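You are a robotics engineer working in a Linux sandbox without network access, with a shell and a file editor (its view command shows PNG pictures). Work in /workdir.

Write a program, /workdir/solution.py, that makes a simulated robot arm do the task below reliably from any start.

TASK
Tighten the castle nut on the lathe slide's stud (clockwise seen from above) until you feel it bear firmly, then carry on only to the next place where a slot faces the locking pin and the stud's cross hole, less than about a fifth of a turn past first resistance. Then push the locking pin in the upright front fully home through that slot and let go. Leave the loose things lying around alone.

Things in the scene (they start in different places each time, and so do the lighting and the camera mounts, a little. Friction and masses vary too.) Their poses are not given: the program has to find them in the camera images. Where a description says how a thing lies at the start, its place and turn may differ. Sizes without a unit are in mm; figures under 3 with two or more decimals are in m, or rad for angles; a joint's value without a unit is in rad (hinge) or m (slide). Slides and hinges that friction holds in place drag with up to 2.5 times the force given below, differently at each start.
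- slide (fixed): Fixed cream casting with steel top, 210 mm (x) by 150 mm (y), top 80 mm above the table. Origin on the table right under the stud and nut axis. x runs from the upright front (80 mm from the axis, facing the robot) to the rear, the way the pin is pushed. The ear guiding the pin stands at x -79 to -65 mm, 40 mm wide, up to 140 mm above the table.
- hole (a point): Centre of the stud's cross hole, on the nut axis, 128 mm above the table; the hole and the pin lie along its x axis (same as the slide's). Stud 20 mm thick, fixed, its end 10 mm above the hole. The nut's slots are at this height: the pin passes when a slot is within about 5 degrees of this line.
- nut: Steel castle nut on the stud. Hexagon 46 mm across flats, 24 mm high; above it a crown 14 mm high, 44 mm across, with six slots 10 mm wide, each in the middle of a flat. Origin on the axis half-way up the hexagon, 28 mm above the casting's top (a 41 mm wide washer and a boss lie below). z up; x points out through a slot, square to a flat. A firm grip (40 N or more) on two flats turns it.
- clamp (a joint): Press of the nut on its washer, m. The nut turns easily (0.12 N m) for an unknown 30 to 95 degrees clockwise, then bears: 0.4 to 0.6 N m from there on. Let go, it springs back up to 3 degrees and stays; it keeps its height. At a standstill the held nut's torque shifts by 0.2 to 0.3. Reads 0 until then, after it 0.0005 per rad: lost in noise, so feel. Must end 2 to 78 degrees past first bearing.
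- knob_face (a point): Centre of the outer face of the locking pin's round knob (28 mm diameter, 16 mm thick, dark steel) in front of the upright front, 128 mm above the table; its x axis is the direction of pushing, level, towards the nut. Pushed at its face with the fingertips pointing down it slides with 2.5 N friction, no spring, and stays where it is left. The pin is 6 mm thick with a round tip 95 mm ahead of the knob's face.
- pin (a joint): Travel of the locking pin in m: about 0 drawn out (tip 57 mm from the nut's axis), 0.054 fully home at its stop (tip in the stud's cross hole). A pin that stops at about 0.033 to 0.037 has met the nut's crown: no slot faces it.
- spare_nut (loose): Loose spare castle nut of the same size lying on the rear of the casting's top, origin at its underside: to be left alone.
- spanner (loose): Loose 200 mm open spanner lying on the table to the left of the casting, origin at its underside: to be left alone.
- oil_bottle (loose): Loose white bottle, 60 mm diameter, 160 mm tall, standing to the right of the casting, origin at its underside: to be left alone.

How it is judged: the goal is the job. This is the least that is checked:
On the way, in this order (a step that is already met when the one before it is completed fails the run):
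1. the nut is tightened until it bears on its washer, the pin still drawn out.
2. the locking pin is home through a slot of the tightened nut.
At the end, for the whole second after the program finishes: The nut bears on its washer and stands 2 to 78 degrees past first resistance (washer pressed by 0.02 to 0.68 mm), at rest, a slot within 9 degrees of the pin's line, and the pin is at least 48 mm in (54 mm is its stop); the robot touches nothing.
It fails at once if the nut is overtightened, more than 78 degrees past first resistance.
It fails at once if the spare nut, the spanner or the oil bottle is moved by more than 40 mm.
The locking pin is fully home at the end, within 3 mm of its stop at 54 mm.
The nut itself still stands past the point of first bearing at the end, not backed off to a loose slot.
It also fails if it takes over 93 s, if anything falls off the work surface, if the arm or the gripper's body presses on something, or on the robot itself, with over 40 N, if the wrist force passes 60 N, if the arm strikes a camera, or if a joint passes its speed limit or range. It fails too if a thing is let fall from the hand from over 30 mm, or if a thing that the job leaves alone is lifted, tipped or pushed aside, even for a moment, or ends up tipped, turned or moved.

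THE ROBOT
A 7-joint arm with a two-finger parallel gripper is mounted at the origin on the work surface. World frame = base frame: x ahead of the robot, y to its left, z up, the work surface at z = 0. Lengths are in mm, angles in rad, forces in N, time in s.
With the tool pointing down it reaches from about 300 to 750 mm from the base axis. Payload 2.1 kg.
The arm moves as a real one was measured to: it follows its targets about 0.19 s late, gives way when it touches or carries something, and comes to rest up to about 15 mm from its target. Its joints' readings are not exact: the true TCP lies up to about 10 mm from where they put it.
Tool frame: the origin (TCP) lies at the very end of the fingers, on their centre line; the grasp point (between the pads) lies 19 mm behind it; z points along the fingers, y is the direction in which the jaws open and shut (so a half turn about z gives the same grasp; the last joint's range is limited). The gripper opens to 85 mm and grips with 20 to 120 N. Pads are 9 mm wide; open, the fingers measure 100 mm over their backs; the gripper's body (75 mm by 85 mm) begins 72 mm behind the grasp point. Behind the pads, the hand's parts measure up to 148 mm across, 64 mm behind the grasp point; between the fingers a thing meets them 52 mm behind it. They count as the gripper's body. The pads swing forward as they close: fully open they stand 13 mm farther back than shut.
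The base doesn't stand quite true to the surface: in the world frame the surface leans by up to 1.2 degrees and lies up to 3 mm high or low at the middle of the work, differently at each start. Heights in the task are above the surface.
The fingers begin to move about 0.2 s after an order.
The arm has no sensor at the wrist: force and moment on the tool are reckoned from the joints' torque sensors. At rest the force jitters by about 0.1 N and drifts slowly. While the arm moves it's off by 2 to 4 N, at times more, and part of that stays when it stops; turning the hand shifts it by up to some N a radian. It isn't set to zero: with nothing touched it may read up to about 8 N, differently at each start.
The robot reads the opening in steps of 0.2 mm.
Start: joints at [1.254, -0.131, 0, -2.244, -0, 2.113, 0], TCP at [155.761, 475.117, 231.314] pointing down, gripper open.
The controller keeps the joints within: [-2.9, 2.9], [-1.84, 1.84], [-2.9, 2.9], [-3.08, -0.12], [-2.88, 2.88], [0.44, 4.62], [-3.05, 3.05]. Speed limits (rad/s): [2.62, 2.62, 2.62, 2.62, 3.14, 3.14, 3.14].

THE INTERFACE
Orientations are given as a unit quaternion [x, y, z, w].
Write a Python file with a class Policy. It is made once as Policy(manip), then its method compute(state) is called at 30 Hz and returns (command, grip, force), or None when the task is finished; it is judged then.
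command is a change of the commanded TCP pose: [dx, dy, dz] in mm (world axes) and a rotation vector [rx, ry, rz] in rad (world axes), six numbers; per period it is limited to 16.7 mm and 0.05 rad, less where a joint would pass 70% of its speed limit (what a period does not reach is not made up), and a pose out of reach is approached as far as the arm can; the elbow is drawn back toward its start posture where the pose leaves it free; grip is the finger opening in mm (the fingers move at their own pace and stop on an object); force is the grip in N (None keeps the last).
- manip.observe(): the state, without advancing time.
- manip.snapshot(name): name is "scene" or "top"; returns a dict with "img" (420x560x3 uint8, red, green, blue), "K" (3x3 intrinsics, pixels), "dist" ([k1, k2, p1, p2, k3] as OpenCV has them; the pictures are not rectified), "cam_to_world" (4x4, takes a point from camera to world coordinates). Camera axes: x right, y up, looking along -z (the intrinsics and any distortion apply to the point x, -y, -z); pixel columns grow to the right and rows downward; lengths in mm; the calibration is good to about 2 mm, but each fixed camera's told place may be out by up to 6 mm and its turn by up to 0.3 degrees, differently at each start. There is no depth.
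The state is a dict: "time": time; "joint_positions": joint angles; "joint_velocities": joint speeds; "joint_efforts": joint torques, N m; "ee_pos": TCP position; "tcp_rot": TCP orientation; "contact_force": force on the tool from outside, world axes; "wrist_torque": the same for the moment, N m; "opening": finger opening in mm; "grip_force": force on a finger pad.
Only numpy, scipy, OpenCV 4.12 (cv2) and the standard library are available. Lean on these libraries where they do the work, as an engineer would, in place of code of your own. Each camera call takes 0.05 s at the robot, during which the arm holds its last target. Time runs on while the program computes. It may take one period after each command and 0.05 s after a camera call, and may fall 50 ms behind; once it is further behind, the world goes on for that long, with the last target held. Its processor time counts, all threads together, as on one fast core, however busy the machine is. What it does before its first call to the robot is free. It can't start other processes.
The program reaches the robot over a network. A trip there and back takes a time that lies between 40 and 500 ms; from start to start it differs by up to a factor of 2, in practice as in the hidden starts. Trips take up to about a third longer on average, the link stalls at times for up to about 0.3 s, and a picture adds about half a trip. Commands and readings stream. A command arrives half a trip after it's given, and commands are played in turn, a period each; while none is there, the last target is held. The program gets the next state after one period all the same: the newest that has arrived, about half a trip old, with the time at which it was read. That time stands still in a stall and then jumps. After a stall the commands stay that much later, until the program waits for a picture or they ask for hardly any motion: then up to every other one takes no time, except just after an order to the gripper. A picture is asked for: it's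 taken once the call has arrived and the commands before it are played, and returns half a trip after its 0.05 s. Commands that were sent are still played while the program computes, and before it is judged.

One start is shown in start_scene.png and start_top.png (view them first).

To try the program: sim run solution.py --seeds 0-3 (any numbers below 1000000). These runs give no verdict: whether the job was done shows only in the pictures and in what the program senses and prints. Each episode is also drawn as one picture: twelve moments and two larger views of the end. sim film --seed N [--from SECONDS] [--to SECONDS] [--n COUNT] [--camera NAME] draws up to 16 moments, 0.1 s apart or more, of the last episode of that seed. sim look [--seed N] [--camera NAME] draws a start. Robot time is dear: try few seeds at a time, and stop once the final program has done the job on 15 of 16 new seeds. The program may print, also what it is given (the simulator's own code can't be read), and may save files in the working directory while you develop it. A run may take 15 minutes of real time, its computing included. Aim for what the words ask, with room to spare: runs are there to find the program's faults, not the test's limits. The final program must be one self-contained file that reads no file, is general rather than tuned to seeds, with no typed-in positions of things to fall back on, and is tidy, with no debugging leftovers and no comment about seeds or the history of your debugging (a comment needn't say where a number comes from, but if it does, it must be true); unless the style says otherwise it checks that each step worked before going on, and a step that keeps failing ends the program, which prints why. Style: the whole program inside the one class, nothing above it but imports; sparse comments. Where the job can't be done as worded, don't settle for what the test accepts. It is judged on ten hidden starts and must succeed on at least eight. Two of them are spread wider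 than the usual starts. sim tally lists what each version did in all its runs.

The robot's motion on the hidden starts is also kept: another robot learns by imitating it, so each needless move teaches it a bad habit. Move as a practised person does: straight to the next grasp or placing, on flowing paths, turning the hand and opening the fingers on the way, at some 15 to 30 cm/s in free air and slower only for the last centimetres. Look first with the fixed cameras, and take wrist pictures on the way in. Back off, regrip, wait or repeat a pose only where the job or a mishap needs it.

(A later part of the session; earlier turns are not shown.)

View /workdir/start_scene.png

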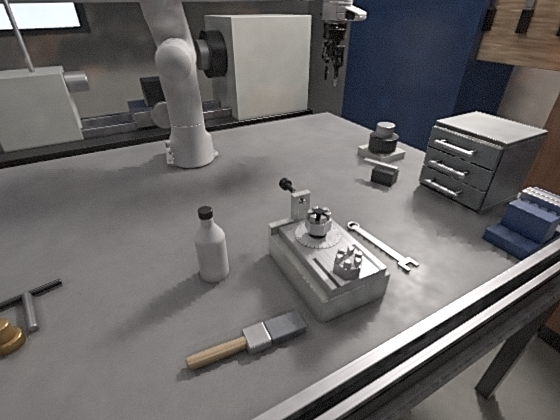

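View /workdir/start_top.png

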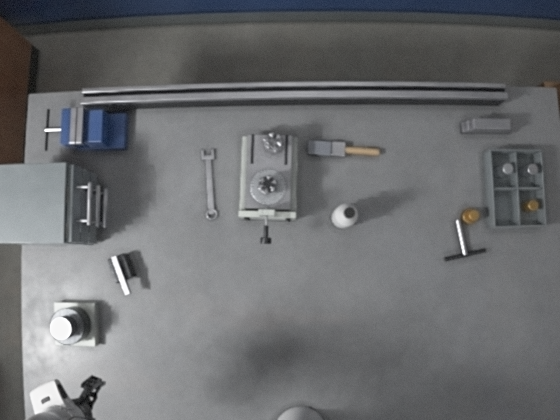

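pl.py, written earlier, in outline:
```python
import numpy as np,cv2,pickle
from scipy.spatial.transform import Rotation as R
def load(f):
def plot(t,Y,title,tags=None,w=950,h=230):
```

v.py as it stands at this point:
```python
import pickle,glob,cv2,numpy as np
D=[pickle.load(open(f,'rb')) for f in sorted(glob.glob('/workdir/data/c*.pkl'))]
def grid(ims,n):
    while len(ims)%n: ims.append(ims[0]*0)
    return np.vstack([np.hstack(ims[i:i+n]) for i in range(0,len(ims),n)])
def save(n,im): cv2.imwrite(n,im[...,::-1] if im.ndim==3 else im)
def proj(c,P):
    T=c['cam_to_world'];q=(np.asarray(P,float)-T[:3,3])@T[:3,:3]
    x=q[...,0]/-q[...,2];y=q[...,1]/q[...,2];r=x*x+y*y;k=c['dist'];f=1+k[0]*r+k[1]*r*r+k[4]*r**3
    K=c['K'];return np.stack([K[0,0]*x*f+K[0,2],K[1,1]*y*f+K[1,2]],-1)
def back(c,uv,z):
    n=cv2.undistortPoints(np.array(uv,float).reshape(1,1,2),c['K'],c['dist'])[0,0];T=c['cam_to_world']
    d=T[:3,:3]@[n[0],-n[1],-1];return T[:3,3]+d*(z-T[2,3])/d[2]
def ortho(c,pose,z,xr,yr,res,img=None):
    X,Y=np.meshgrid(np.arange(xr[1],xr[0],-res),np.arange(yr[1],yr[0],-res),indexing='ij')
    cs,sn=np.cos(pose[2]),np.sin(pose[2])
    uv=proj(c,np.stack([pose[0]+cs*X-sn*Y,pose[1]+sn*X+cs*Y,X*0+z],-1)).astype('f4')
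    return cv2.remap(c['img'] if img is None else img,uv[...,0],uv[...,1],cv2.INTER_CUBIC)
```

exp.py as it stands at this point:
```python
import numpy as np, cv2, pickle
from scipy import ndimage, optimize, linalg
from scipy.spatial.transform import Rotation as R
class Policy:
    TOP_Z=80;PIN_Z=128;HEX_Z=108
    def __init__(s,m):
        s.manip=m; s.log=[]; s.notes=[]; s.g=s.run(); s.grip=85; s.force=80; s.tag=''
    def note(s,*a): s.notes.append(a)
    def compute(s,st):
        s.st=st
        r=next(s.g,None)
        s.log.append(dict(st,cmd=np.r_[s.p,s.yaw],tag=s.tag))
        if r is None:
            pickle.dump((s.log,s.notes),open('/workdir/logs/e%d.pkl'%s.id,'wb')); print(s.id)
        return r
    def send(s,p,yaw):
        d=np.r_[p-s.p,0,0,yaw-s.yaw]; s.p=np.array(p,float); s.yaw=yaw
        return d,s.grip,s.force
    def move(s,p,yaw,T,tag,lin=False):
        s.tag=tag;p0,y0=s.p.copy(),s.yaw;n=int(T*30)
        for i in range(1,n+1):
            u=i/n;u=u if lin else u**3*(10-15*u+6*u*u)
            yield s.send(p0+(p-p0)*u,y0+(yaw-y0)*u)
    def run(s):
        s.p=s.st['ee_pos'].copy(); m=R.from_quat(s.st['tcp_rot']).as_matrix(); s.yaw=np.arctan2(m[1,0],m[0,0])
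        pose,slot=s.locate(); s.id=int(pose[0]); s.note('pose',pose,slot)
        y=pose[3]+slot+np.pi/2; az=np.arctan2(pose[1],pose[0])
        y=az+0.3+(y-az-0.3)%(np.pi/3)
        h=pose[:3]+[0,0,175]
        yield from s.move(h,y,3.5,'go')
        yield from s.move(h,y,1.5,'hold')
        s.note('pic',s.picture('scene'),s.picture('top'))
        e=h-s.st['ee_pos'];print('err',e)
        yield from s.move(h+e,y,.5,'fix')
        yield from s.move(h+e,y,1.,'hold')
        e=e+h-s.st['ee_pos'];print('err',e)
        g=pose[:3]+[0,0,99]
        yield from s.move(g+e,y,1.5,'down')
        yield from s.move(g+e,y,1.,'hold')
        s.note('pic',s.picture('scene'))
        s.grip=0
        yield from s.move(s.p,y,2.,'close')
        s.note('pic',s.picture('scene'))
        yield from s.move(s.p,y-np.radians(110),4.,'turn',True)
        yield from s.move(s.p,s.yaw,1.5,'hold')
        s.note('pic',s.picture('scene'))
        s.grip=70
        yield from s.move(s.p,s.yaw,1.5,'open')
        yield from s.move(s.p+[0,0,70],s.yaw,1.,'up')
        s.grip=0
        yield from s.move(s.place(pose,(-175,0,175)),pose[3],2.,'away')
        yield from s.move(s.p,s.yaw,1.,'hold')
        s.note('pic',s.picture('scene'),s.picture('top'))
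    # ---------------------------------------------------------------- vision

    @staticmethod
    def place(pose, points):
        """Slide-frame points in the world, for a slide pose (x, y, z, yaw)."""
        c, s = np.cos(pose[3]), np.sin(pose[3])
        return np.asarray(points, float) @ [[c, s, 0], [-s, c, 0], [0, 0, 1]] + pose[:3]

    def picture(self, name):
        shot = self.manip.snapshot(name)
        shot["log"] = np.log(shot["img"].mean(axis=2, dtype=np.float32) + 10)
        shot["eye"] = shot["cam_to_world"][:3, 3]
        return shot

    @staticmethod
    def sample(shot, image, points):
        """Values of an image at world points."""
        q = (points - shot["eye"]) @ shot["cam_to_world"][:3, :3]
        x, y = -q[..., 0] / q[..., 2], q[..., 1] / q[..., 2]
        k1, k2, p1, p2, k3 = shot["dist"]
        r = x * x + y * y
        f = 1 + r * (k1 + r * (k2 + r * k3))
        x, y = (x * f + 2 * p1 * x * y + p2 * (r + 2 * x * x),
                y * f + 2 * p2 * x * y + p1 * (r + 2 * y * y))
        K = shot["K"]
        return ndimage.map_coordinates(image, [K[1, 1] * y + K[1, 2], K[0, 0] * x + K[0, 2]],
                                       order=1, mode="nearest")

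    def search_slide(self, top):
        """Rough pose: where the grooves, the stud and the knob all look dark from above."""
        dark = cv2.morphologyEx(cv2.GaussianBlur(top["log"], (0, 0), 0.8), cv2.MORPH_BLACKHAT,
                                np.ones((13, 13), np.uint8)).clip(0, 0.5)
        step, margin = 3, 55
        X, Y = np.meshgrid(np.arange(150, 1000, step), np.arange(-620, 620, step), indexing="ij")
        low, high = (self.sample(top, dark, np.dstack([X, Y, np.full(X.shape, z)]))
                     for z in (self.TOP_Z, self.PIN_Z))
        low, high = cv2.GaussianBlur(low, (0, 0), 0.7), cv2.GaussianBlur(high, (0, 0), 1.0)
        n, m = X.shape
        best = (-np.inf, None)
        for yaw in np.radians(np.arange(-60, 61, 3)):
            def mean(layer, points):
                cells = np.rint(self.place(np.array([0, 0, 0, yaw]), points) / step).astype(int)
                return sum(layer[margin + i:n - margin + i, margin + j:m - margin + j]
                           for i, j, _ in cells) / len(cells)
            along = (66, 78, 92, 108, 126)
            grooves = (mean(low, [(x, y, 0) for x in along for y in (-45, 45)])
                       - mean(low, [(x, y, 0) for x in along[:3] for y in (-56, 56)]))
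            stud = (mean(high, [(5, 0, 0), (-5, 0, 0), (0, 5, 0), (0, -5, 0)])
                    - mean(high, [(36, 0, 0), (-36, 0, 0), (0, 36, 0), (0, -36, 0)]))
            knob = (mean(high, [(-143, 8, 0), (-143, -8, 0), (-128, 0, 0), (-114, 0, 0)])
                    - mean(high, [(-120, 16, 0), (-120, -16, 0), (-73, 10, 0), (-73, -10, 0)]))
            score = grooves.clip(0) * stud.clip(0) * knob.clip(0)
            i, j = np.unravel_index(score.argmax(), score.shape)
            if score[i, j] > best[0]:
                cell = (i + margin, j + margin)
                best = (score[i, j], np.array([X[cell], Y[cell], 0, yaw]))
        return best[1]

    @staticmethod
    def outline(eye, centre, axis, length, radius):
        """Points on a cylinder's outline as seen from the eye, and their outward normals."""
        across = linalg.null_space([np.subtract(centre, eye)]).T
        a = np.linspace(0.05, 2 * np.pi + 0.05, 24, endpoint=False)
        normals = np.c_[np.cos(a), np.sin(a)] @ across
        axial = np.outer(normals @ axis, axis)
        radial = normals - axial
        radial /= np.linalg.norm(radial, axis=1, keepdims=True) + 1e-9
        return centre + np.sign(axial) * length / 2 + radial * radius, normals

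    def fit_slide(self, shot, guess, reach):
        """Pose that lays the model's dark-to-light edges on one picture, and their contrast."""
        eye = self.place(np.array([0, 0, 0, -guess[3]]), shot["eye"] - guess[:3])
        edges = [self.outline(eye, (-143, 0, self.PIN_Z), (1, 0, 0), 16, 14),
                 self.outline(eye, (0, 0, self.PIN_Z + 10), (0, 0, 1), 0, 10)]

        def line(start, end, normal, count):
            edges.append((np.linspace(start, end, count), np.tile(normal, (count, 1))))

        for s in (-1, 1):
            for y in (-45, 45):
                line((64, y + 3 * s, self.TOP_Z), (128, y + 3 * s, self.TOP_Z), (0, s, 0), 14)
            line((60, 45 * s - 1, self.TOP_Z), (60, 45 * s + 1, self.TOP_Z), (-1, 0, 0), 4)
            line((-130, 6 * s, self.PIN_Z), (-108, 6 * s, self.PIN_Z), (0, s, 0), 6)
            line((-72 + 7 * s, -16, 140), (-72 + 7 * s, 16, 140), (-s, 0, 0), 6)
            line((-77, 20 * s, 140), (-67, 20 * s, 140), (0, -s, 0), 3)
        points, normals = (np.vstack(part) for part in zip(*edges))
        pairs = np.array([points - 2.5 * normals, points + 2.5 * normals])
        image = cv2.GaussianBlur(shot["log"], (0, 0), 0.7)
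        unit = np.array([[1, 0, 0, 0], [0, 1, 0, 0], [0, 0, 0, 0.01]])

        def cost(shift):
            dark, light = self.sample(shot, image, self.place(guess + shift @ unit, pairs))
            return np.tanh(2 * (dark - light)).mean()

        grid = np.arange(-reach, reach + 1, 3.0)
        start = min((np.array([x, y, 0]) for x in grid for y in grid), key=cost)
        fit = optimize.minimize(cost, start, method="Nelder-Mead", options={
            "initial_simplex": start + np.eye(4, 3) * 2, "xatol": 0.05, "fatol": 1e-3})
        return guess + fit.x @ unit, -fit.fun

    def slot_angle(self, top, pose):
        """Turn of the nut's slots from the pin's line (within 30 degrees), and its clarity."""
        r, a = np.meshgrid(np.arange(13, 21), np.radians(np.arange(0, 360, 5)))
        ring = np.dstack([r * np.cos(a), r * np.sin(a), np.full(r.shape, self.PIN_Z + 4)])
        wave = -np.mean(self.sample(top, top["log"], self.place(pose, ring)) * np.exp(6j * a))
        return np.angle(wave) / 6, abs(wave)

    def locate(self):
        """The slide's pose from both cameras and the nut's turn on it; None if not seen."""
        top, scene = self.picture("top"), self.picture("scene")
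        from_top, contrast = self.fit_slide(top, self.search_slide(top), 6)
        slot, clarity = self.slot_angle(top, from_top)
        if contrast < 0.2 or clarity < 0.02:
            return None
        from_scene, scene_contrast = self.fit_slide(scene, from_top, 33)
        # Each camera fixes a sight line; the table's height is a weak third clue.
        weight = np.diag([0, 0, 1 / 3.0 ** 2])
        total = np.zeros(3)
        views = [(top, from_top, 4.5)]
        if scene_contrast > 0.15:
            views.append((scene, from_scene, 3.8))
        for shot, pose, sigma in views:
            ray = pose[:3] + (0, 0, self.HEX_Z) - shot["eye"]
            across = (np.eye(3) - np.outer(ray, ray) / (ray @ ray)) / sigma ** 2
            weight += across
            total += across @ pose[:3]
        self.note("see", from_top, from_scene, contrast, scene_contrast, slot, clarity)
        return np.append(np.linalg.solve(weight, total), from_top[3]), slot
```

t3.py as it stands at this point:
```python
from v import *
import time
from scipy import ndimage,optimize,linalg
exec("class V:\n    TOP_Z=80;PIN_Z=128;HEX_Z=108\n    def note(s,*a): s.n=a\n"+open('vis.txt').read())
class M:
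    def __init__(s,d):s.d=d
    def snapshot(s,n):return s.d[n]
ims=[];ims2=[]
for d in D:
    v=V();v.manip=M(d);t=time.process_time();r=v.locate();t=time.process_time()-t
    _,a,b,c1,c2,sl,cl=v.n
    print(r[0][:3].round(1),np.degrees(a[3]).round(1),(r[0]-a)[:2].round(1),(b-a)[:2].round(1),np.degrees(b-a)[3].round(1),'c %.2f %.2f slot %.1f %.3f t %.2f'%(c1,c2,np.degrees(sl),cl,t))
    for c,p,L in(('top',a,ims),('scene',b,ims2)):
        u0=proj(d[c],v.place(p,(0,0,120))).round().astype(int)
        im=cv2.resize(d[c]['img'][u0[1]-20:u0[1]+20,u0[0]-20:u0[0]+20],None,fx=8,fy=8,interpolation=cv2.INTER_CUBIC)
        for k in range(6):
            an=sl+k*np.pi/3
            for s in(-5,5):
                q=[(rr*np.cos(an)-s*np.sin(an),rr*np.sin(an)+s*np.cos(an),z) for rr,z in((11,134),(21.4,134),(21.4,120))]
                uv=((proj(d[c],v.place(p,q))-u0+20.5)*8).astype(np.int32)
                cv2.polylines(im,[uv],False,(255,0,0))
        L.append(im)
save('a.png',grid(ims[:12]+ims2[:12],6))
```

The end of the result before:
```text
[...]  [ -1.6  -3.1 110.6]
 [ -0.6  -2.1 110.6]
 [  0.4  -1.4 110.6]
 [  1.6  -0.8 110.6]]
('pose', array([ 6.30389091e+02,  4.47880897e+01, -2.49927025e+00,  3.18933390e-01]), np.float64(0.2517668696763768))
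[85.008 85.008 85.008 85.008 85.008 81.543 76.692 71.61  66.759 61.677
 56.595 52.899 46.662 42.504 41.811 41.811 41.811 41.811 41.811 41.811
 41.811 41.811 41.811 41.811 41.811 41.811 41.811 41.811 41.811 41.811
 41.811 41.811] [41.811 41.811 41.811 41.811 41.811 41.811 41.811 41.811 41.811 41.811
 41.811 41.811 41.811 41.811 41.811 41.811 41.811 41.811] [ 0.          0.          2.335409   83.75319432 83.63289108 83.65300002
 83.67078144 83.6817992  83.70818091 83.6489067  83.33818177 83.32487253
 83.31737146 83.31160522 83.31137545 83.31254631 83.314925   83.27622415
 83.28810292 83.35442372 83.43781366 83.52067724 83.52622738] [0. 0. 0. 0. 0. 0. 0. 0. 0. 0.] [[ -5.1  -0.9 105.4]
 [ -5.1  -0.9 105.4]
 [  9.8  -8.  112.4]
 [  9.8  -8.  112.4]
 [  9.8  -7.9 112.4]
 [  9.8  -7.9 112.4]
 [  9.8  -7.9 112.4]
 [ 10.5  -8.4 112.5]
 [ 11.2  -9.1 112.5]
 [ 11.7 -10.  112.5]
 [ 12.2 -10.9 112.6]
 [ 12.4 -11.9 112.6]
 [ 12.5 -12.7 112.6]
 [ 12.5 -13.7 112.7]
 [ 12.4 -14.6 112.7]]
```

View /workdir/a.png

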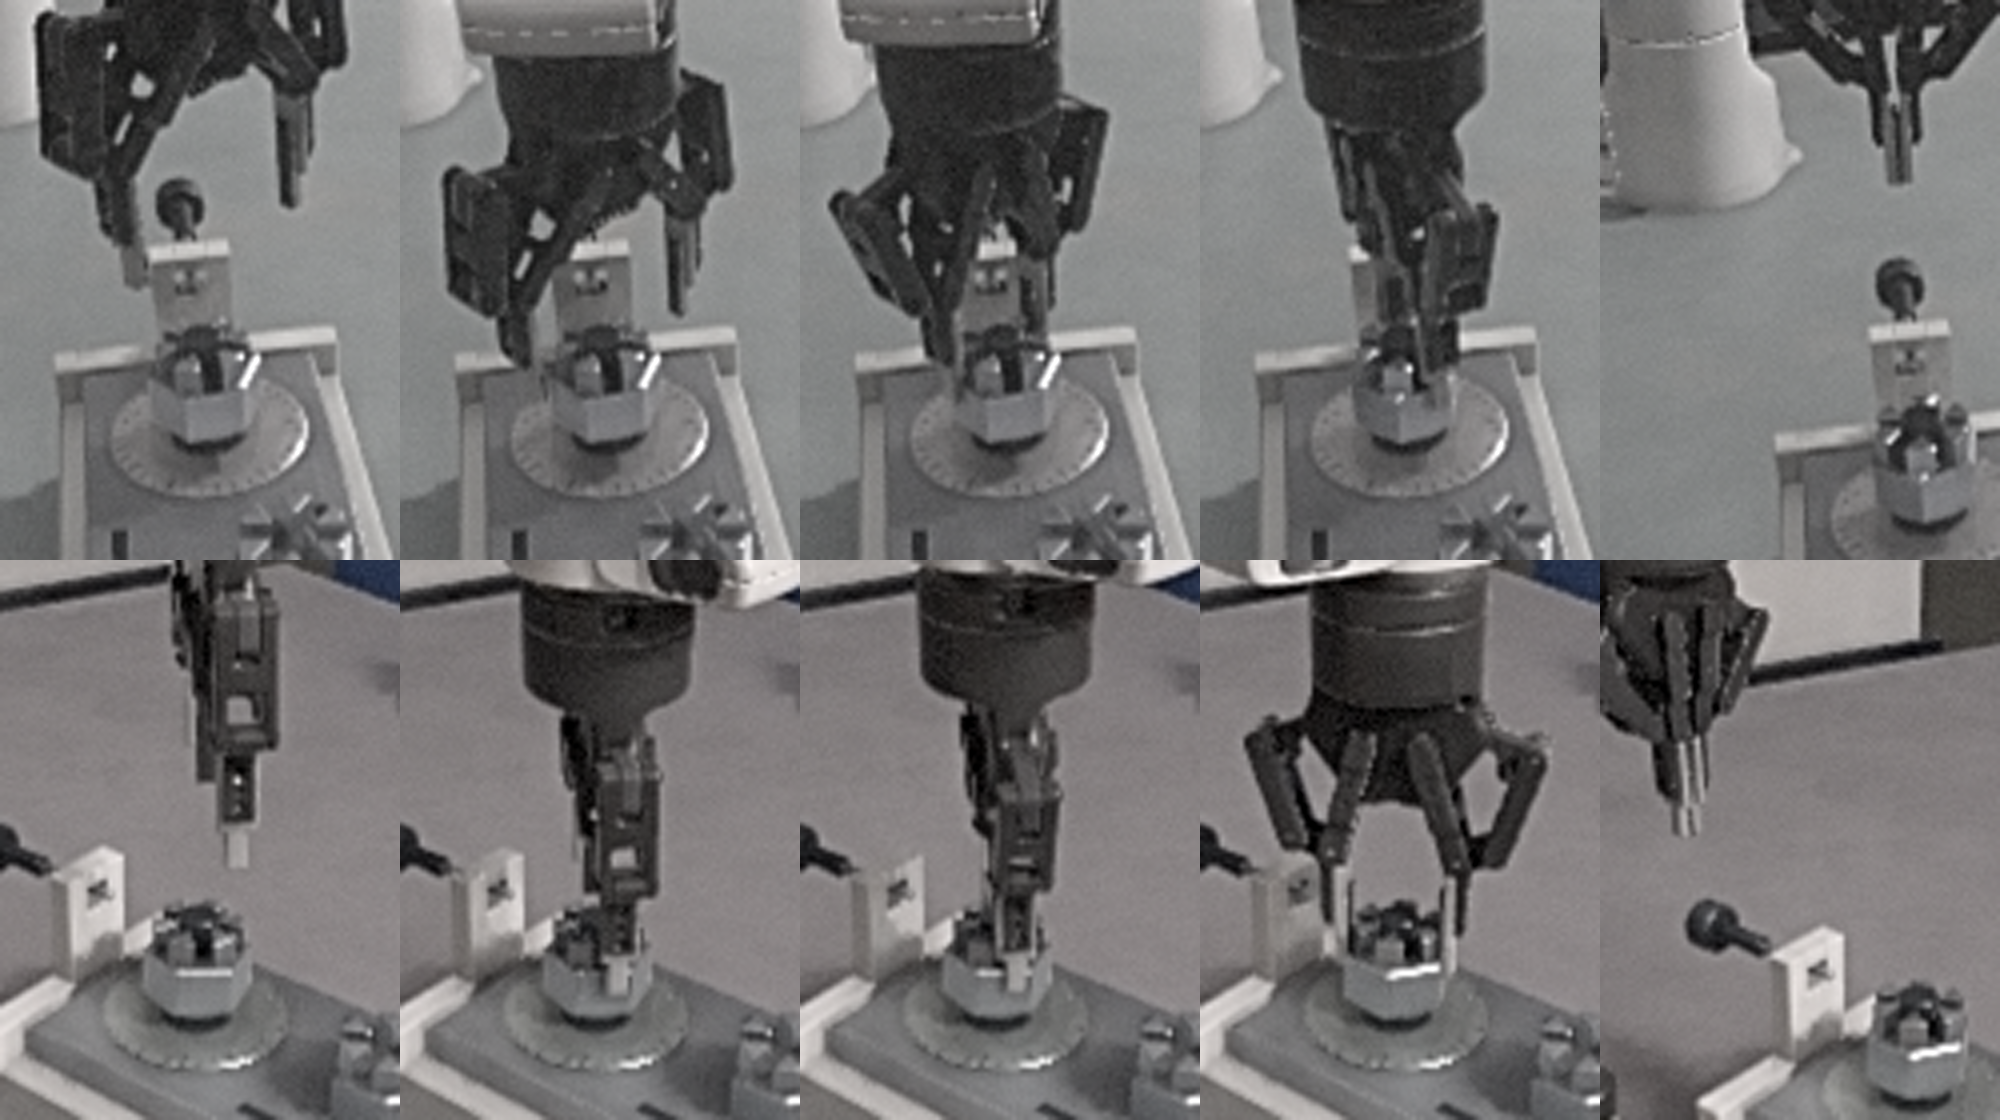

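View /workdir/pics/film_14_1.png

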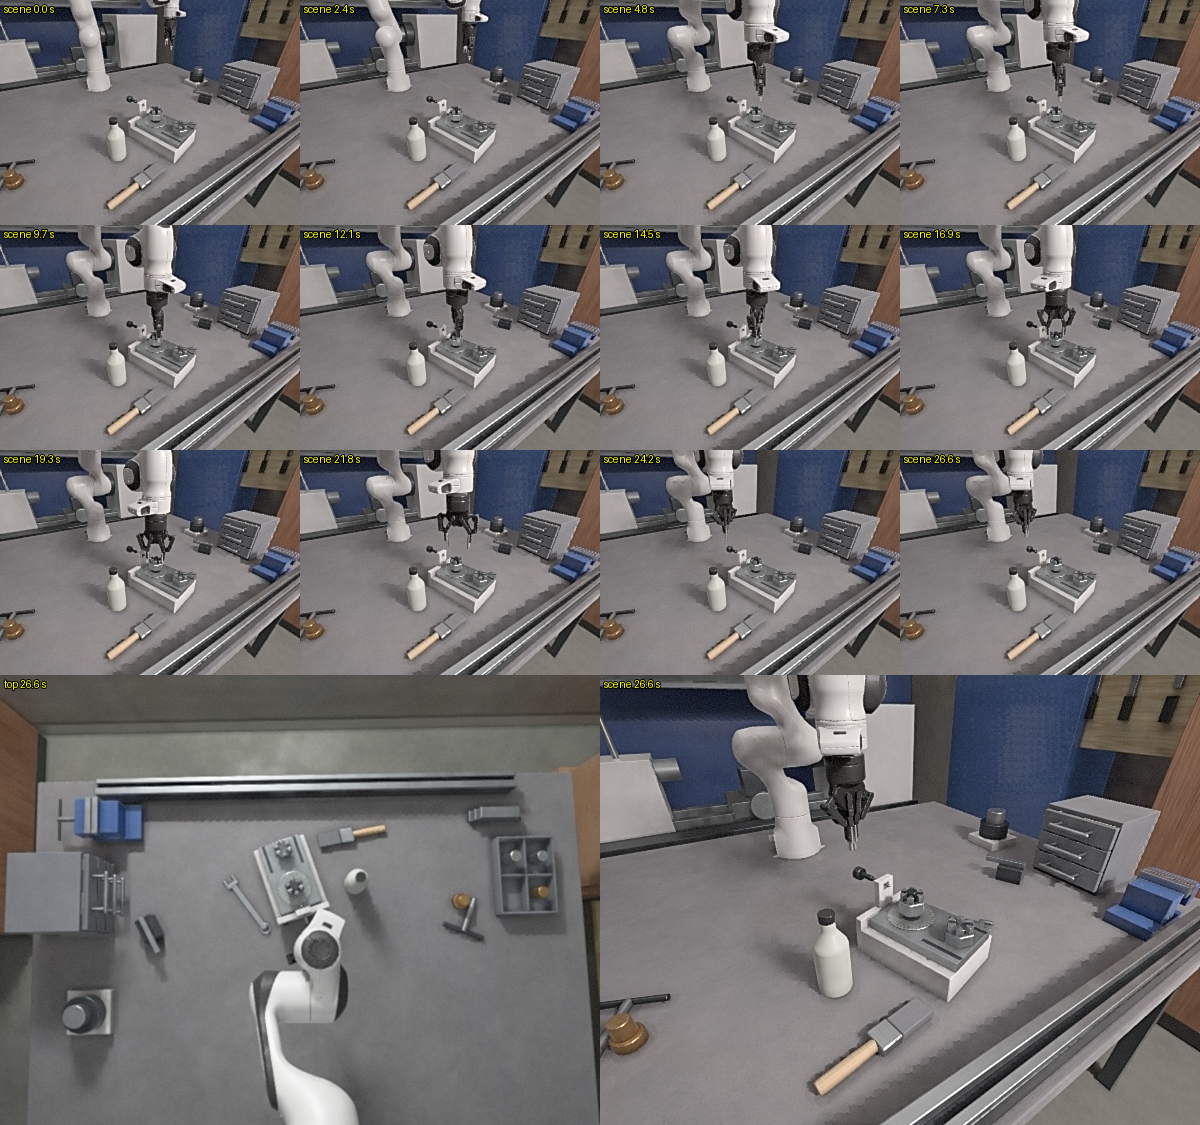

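```bash
cd /workdir; python3 - <<'E'
s=open('vis.txt').read()
old=s[s.index("    @staticmethod\n    def sample"):s.index("    def search_slide")]
new='''    @staticmethod
    def project(shot, points):
        """Pixel columns and rows of world points."""
        q = (points - shot["eye"]) @ shot["cam_to_world"][:3, :3]
        x, y = -q[..., 0] / q[..., 2], q[..., 1] / q[..., 2]
        k1, k2, p1, p2, k3 = shot["dist"]
        r = x * x + y * y
        f = 1 + r * (k1 + r * (k2 + r * k3))
        x, y = (x * f + 2 * p1 * x * y + p2 * (r + 2 * x * x),
                y * f + 2 * p2 * x * y + p1 * (r + 2 * y * y))
        K = shot["K"]
        return np.array([K[0, 0] * x + K[0, 2], K[1, 1] * y + K[1, 2]])

    def sample(self, shot, image, points):
        return ndimage.map_coordinates(image, self.project(shot, points)[::-1], order=1, mode="nearest")

'''
s=s.replace(old,new)
s+='''
    def hand_shift(self, empty, shot, state):
        """How far across the line of sight the open hand appears from where the joints put it."""
        parts = [[(37.5 * np.cos(a), 37.5 * np.sin(a), h)
                  for a in np.arange(0, 6.28, 0.3) for h in (135, 165)]]
        profiles = [(15, [(-36, 135), (36, 135), (-36, 102), (36, 102), (-15, 91), (15, 91)])]
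        for side in (-1, 1):
            profiles += [(half, [(side * y, h) for y, h in corners]) for half, corners in (
                (7, [(47, 29), (53, 29), (47, 58), (57, 58)]),
                (13.5, [(45, 53), (55, 53), (73, 61), (68, 69)]),
                (13.5, [(62, 62), (74, 62), (68, 116), (56, 116)]),
                (10, [(30, 102), (30, 114), (62, 106), (62, 117)]),
                (19, [(46, 54), (54, 62), (17, 106), (9, 98)]))]
        parts += [[(x, y, h) for y, h in corners for x in (-half, half)] for half, corners in profiles]
        rot, tcp = Rotation.from_quat(state["tcp_rot"]), state["ee_pos"]
        mask = np.zeros(shot["log"].shape, np.uint8)
        for part in parts:
            pixels = self.project(shot, tcp + rot.apply(np.multiply(part, (1, 1, -1)))).T
            cv2.fillConvexPoly(mask, cv2.convexHull(np.rint(pixels * 16).astype(np.int32)), 1, shift=4)
        # Positive where a pixel is more like the black hand than like the empty scene.
        black = np.percentile(shot["log"][mask > 0], 35)
        evidence = (abs(shot["log"] - empty["log"]) - abs(shot["log"] - black)).clip(-0.3, 0.3)
        reach = 18
        x, y, w, h = cv2.boundingRect(mask)
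        window = np.pad(evidence, reach)[y:y + h + 2 * reach, x:x + w + 2 * reach]
        score = cv2.matchTemplate(window.astype(np.float32), np.float32(mask[y:y + h, x:x + w]), cv2.TM_CCORR)
        _, peak, _, at = cv2.minMaxLoc(cv2.GaussianBlur(score, (0, 0), 1))
        moved = np.subtract(at, reach)
        self.note("hand", mask, moved, peak / mask.sum())
        if peak < 0.05 * mask.sum() or abs(moved).max() == reach:
            return None
        middle = tcp - rot.apply((0, 0, 80))
        jacobian = self.project(shot, middle + np.eye(3)) - self.project(shot, middle[None])
        return np.linalg.pinv(jacobian) @ moved
'''
open('vis.txt','w').write(s)
E
cat > t5.py <<'E'
from pl import *
import v,glob
from scipy import ndimage,optimize,linalg
Rotation=R
exec("class V:\n    TOP_Z=80;PIN_Z=128;HEX_Z=108\n    def note(s,*a): s.n=a\n"+open('vis.txt').read())
ims=[]
for f,k in(('logs/e614.pkl',1),('logs/e630.pkl',0)):
    A,N=load(f);emp={'log':np.log(v.D[k]['scene']['img'].mean(2,dtype='f4')+10)}
    for n,tag in((2,'fix'),(3,'close')):
        i=np.where(A['tag']==tag)[0][0];st={a:A[a][i] for a in A};c=N[n][1]
        o=V();print(o.hand_shift(emp,c,st),o.n[2:])
        m=np.roll(o.n[1],o.n[2][::-1],(0,1));u=v.proj(c,st['ee_pos']).astype(int)
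        im=cv2.resize(c['img'],None,fx=5,fy=5,interpolation=cv2.INTER_CUBIC);m=cv2.resize(m,None,fx=5,fy=5,interpolation=0)
        cv2.drawContours(im,cv2.findContours(m,cv2.RETR_LIST,1)[0],-1,(255,0,0))
        ims.append(im[(u[1]-130)*5:(u[1]+20)*5,(u[0]-50)*5:(u[0]+50)*5])
v.save('a.png',v.grid(ims,4))
E
python3 t5.py
```

View /workdir/a.png

```text
[-5.73032297  5.32948261 16.11371175] (array([  1, -11]), np.float64(0.18422704758006173))
[-6.27521068  5.57467882 13.53142471] (array([ 1, -9]), np.float64(0.12535138134812984))
[-4.60233283  4.77321065 19.44669631] (array([  1, -12]), np.float64(0.10610171157701881))
[-5.44739391  5.58959302 16.74144493] (array([  1, -10]), np.float64(0.16877898633270444))
```

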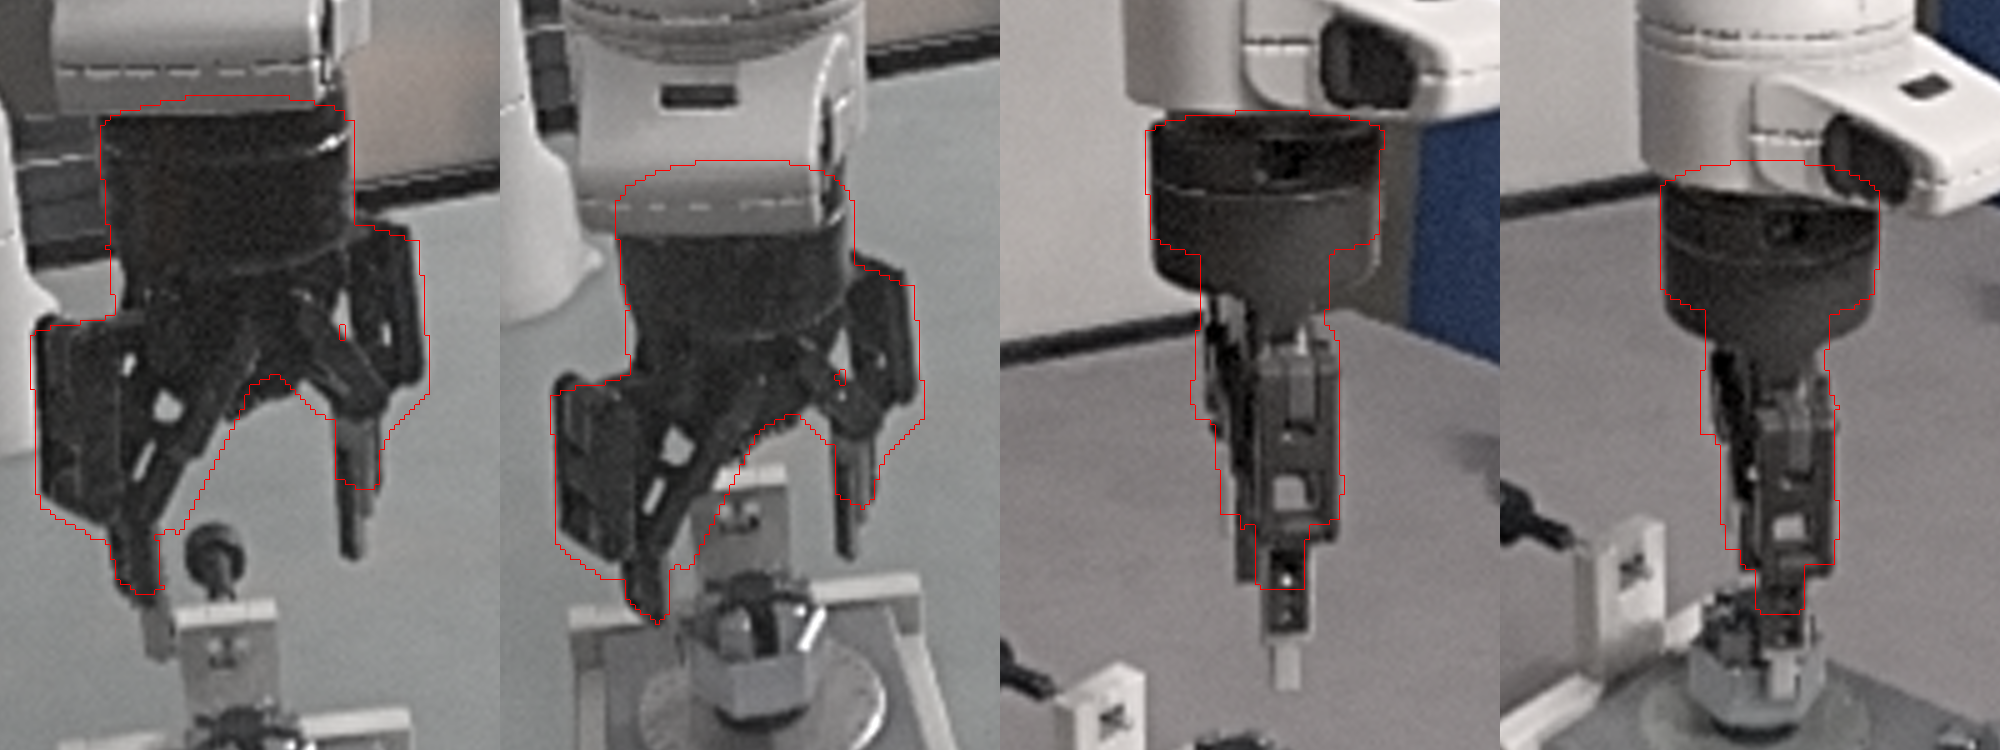

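```bash
cd /workdir; python3 - <<'E'
s=open('vis.txt').read()
a=s.index("        parts = [[(37.5");b=s.index("        parts += [[(x, y, h)")
s=s[:a]+'''        parts = [[(36 * np.cos(a), 36 * np.sin(a), h)
                  for a in np.arange(0, 6.28, 0.3) for h in (141, 160)]]
        profiles = [(13, [(-35, 141), (35, 141), (-35, 116), (35, 116), (-15, 103), (15, 103)])]
        for side in (-1, 1):
            profiles += [(half, [(side * y, h) for y, h in corners]) for half, corners in (
                (6, [(47, 29), (51, 29), (47, 70), (54, 70)]),
                (12, [(47, 67), (55, 66), (71, 72), (67, 80)]),
                (12, [(63, 73), (72, 73), (67, 130), (57, 130)]),
                (8, [(30, 120), (30, 130), (62, 121), (62, 130)]),
                (17, [(48, 69), (54, 75), (17, 120), (11, 114)]))]
'''+s[b:]
s=s.replace("rot.apply((0, 0, 80))","rot.apply((0, 0, 95))")
open('vis.txt','w').write(s)
s=open('t5.py').read()
s=s.replace("        ims.append(","""        sh=o.hand_shift(emp,c,st)
        for y in(-46,46):
            for x in(-4.5,4.5):
                w=v.proj(c,st['ee_pos']+sh+R.from_quat(st['tcp_rot']).apply((x,y,-13)));cv2.circle(im,tuple(((w+.5)*5).astype(int)),2,(0,255,0),-1)
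        ims.append(""")
open('t5.py','w').write(s)
E
python3 t5.py
```

View /workdir/a.png

```text
[-3.08852635  3.7578856  10.14292151] (array([ 1, -7]), np.float64(0.21028087985131047))
[-1.49114244  2.83580416  4.44156592] (array([ 1, -3]), np.float64(0.1810675291058203))
[-7.36223624  2.34041433 23.98226947] (array([ -1, -15]), np.float64(0.12577439022565265))
[-2.61121444  3.77122491  9.99496687] (array([ 1, -6]), np.float64(0.21003863562835506))
```

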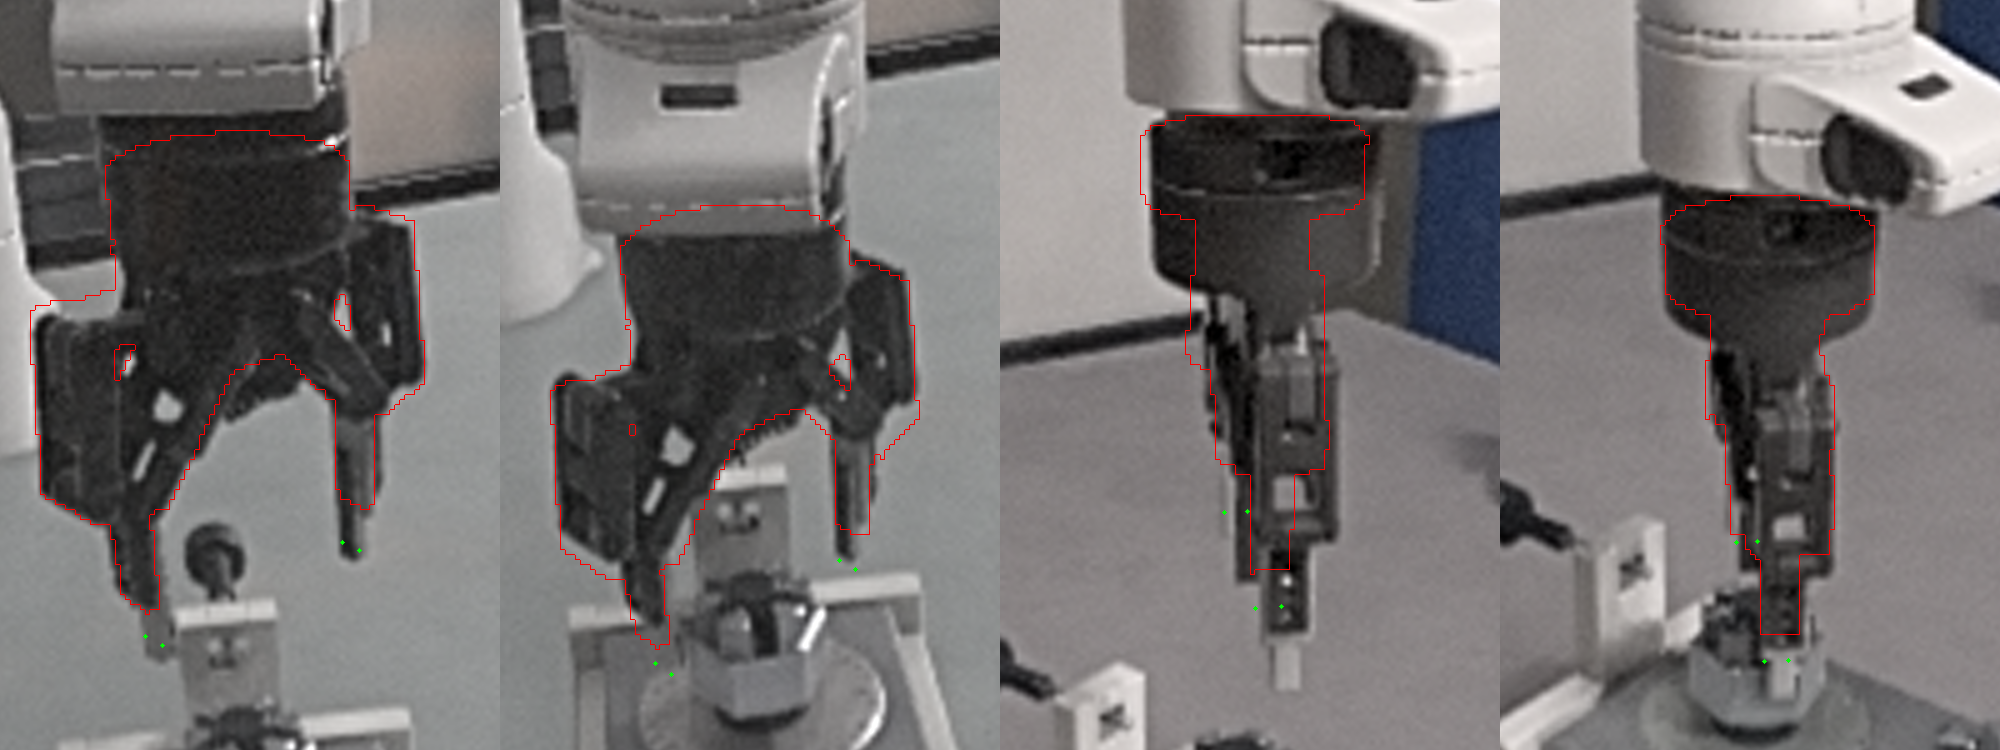

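```bash
cd /workdir; cat > ctl.txt <<'E'
import cv2
import numpy as np
from scipy import linalg, ndimage, optimize
from scipy.spatial.transform import Rotation


class Policy:
    """Tighten the castle nut to the first slot past bearing, then push the locking pin home.

    Hand poses are (x, y, z, yaw) with the fingers pointing down; lengths are in mm.
    """

    DT = 1 / 30
    DEG = np.pi / 180
    PITCH = np.pi / 3
    TOP_Z, HEX_Z, PIN_Z = 80, 108, 128
    GRIP_Z, PUSH_Z, CLEAR_Z = 95, 116, 162
    KNOB_OUT_X, KNOB_HOME_X, FINGER_HALF = -152, -98, 7

    class Failed(Exception):
        pass

    def __init__(self, manip):
        self.manip = manip
        self.grip, self.force = 85, 80
        self.state = self.target = None
        self.steps = self.job()

    def compute(self, state):
        self.state = state
        try:
            return next(self.steps, None)
        except self.Failed as reason:
            print("Stopped:", reason)
            return None

    # ---------------------------------------------------------------- the job

    def job(self):
        x_axis = Rotation.from_quat(self.state["tcp_rot"]).apply((1, 0, 0))
        self.target = np.append(self.state["ee_pos"], np.arctan2(x_axis[1], x_axis[0]))
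        self.locate()
        yield from self.take_nut()
        yield from self.tighten()
        yield from self.push_pin()

    def take_nut(self):
        # Of the three pairs of flats, take one that leaves the wrist room for the whole turn.
        wanted = np.arctan2(self.slide[1], self.slide[0]) + 0.95
        flats = self.slide[3] + self.slot + np.pi / 2
        yaw = wanted + self.wrap(flats - wanted, self.PITCH)
        self.tag = "go"
        yield from self.glide(np.append(self.slide[:3] + (0, 0, self.CLEAR_Z), yaw))
        yield from self.hold(0.15)
        self.sight_hand()
        self.tag = "down"
        yield from self.lower(np.append(self.slide[:3] + (0, 0, self.GRIP_Z), yaw))
        self.tag = "close"
        self.grip = 0
        yield from self.hold(2.5, until=lambda: self.state["grip_force"] > 0.8 * self.force)
        if not 39 < self.state["opening"] < 46:
            raise self.Failed("no grip")
        self.grasp_yaw = yaw

    def lower(self, goal):
        start, bias = self.target.copy(), np.zeros(4)
        for t in np.arange(self.DT, 3.0, self.DT):
            error = goal - self.pose()
            if t > 0.8:
                bias[:2] += 1.5 * self.DT * error[:2]
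            if t > 1.3 and abs(error[2]) < 5 and np.hypot(*error[:2]) < 4:
                return
            share = self.ease(t / np.array([0.6, 0.6, 1.2, 0.6]))
            yield self.send(start + (goal - start) * share + bias)

    def tighten(self):
        self.tag = "turn"
        first_slot = self.slot % self.PITCH
        turns, torques, track = [], [], []
        bearing, speed = None, 0.0
        for _ in range(600):
            pose = self.pose()
            turned = self.grasp_yaw - pose[3]
            if not turns or turned > turns[-1] + 0.2 * self.DEG:
                turns.append(turned)
                torques.append(self.state["wrist_torque"][2])
                track.append(pose)
            bearing = self.find_bearing(np.array(turns), np.array(torques))
            least = (turned - 3 * self.DEG if bearing is None else bearing) + 8 * self.DEG
            least = max(least, 30 * self.DEG)
            stop = least + (first_slot - least) % self.PITCH + 1.5 * self.DEG
            if bearing is not None and turned > stop - 0.7 * self.DEG:
                break
            if bearing is None and turned > 112 * self.DEG:
                raise self.Failed("the nut never bore")
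            left = stop + 2 * self.DEG - (self.grasp_yaw - self.target[3])
            if bearing is not None and turned > stop - 4 * self.DEG:
                left = max(left, 0.5 * self.DEG)
            speed = min(speed + 2.5 * self.DT, 30 * self.DEG, 6 * max(left, 0))
            follow = 1.5 * self.DT * (pose - self.target)[:3]
            yield self.send(self.target + np.append(follow, -speed * self.DT))
        track = np.array(track)
        jaws = np.c_[-np.sin(track[:, 3]), np.cos(track[:, 3])]
        off = np.sum(jaws * (track[:, :2] - self.slide[:2]), axis=1)
        shift = np.linalg.lstsq(jaws, off, rcond=None)[0]
        self.slide[:2] += shift
        self.note("turn", np.array(turns), np.array(torques), bearing, stop, shift, track)
        print("bear %.1f stop %.1f past %.1f" % tuple(np.degrees([bearing, stop, stop - bearing])), "shift", shift.round(1), "open", self.state["opening"])

    def find_bearing(self, turns, torques):
        """Turn at which the torque steps up and stays up, or None."""
        best, bearing = 0.16, None
        for turn in turns[(turns > 22 * self.DEG) & (turns < turns[-1] - 2.5 * self.DEG)]:
            before = torques[(turns < turn) & (turns > max(turn - 20 * self.DEG, 6 * self.DEG))]
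            after = torques[turns >= turn]
            if len(before) < 3:
                continue
            step = after[:20].mean() - before.mean()
            if step > best and np.median(after) - np.median(before) > 0.14:
                best, bearing = step, turn
        return None if bearing is None else bearing - 1.5 * self.DEG

    def on_slide(self, x, z):
        return np.append(self.place(self.slide, (x, 0, z)), self.slide[3])

    def push_pin(self):
        self.tag = "open"
        self.grip = 70
        yield from self.hold(2.0, until=lambda: self.state["opening"] > 55)
        self.tag = "away"
        front = self.KNOB_OUT_X - self.FINGER_HALF - 16
        above = self.target.copy()
        above[2] = self.slide[2] + self.CLEAR_Z + 8
        for command in self.glide(above, self.on_slide(front, self.CLEAR_Z + 8), self.on_slide(front, self.PUSH_Z)):
            if self.pose()[2] > self.slide[2] + 150:
                self.grip = 0
            yield command
        self.tag = "push"
        axis = np.array([np.cos(self.slide[3]), np.sin(self.slide[3]), 0])
        rest = self.state["contact_force"]
        speed = 0.0
        for _ in range(240):
            x = (self.state["ee_pos"] - self.slide[:3]) @ axis + self.FINGER_HALF
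            push = (rest - self.state["contact_force"]) @ axis
            lead = (self.target[:3] - self.slide[:3]) @ axis + self.FINGER_HALF - self.KNOB_HOME_X
            if push > 14 or lead > 45:
                break
            speed = min(speed + 300 * self.DT, 60 if lead < 5 else 20)
            yield self.send(self.target + np.append(axis * speed * self.DT, 0))
        self.tag = "hold"
        yield from self.hold(0.5)
        e = self.place(np.array([0, 0, 0, -self.slide[3]]), self.state["ee_pos"] - self.slide[:3])
        print("push end", e.round(1), "force %.1f lead %.1f" % (push, lead))
        self.tag = "back"
        yield from self.glide(self.on_slide(x - 25, self.PUSH_Z), self.on_slide(x - 45, self.CLEAR_Z))
        yield from self.hold(0.3)

    # ---------------------------------------------------------------- motion

    @staticmethod
    def wrap(angle, period):
        return (angle + period / 2) % period - period / 2

    @staticmethod
    def ease(u):
        u = np.clip(u, 0, 1)
        return u * u * (3 - 2 * u)

    def pose(self):
        x_axis = Rotation.from_quat(self.state["tcp_rot"]).apply((1, 0, 0))
        turn = self.wrap(np.arctan2(x_axis[1], x_axis[0]) - self.target[3], 2 * np.pi)
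        return np.append(self.state["ee_pos"], self.target[3] + turn)

    def send(self, target):
        change, self.target = target - self.target, target
        return np.insert(change, 3, (0, 0)), self.grip, self.force

    def hold(self, seconds, until=lambda: False):
        for _ in range(round(seconds / self.DT)):
            if until():
                return
            yield self.send(self.target)

    def glide(self, *poses, overlap=0.3):
        """Flow through the poses: each leg begins while the one before it slows down."""
        start = self.target
        legs = np.diff([start, *poses], axis=0)
        times = np.maximum(0.4 + np.linalg.norm(legs[:, :3], axis=1) / 230, 0.3 + abs(legs[:, 3]) / 1.0)
        ends = np.cumsum(times) - overlap * np.arange(len(legs))
        for t in np.arange(self.DT, ends[-1] + self.DT, self.DT):
            yield self.send(start + self.ease(1 + (t - ends) / times) @ legs)

E
python3 - <<'E'
s=open('vis.txt').read()
s=s.replace("        return np.append(np.linalg.solve(weight, total), from_top[3]), slot\n","""        self.slide, self.slot = np.append(np.linalg.solve(weight, total), from_top[3]), slot
        self.top, self.scene, self.from_top = top, scene, from_top
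        self.note("shots", top, scene, self.slide.copy())

    def sight_hand(self):
        shot = self.picture("scene")
        self.note("hover", shot, self.manip.observe())
""")
open('vis.txt','w').write(s)
E
cat > dev.txt <<'E'


import pickle
Base=Policy
class Policy(Base):
    tag=''
    def __init__(s,m):
        super().__init__(m);s.log=[];s.notes=[]
    def note(s,*a): s.notes.append(a)
    def compute(s,st):
        r=super().compute(st)
        s.log.append(dict(st,cmd=s.target.copy(),tag=s.tag))
        if r is None:
            t,c=s.picture('top'),s.picture('scene');s.note('end',t,c)
            a,cl=s.slot_angle(t,s.from_top);i=int(s.from_top[0]*10)
            print('id',i,'final slot %.1f (%.2f)'%(np.degrees(a),cl))
            pickle.dump((s.log,s.notes),open('/workdir/logs/r%d.pkl'%i,'wb'))
        return r
E
cat ctl.txt vis.txt dev.txt > exp.py; sim run exp.py --seeds 2-5; python3 pl.py $(ls logs/r*.pkl | head -2)
```

View /workdir/a.png

```text
seed 2: ran (19.61 s)
  peaks (forces smoothed over 0.04 s; joint_speed as a share of its limit): {'wrist_N': 17.2, 'joint_speed': 0.28}
  printed:
    bear 53.3 stop 108.6 past 55.4 shift [-1.3 -6.9] open 43.197
    push end [-107.2    1.8  117.8] force 14.1 lead 35.0
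    id 6184 final slot 0.1 (0.10)
seed 3: ran (18.1 s)
  peaks (forces smoothed over 0.04 s; joint_speed as a share of its limit): {'wrist_N': 18.9, 'joint_speed': 0.33}
  printed:
    bear 55.3 stop 77.0 past 21.8 shift [ 3.4 -3.4] open 43.197
    push end [-107.8    2.7  119.1] force 14.2 lead 37.7
    id 6529 final slot 2.5 (0.10)
seed 4: ran (9.95 s)
  peaks (forces smoothed over 0.04 s; joint_speed as a share of its limit): {'wrist_N': 24.58, 'joint_speed': 0.22}
  printed:
    Stopped: no grip
    id 5965 final slot -8.6 (0.03)
seed 5: ran (12.43 s)
  peaks (forces smoothed over 0.04 s; joint_speed as a share of its limit): {'wrist_N': 8.12, 'joint_speed': 0.24}
  printed:
    Stopped: the nut never bore
    id 7060 final slot 13.5 (0.00)
seed 2 drawn, picture: /workdir/pics/film_18_2.png
seed 3 drawn, picture: /workdir/pics/film_18_3.png
seed 4 drawn, picture: /workdir/pics/film_18_4.png
seed 5 drawn, picture: /workdir/pics/film_18_5.png
4 run
```

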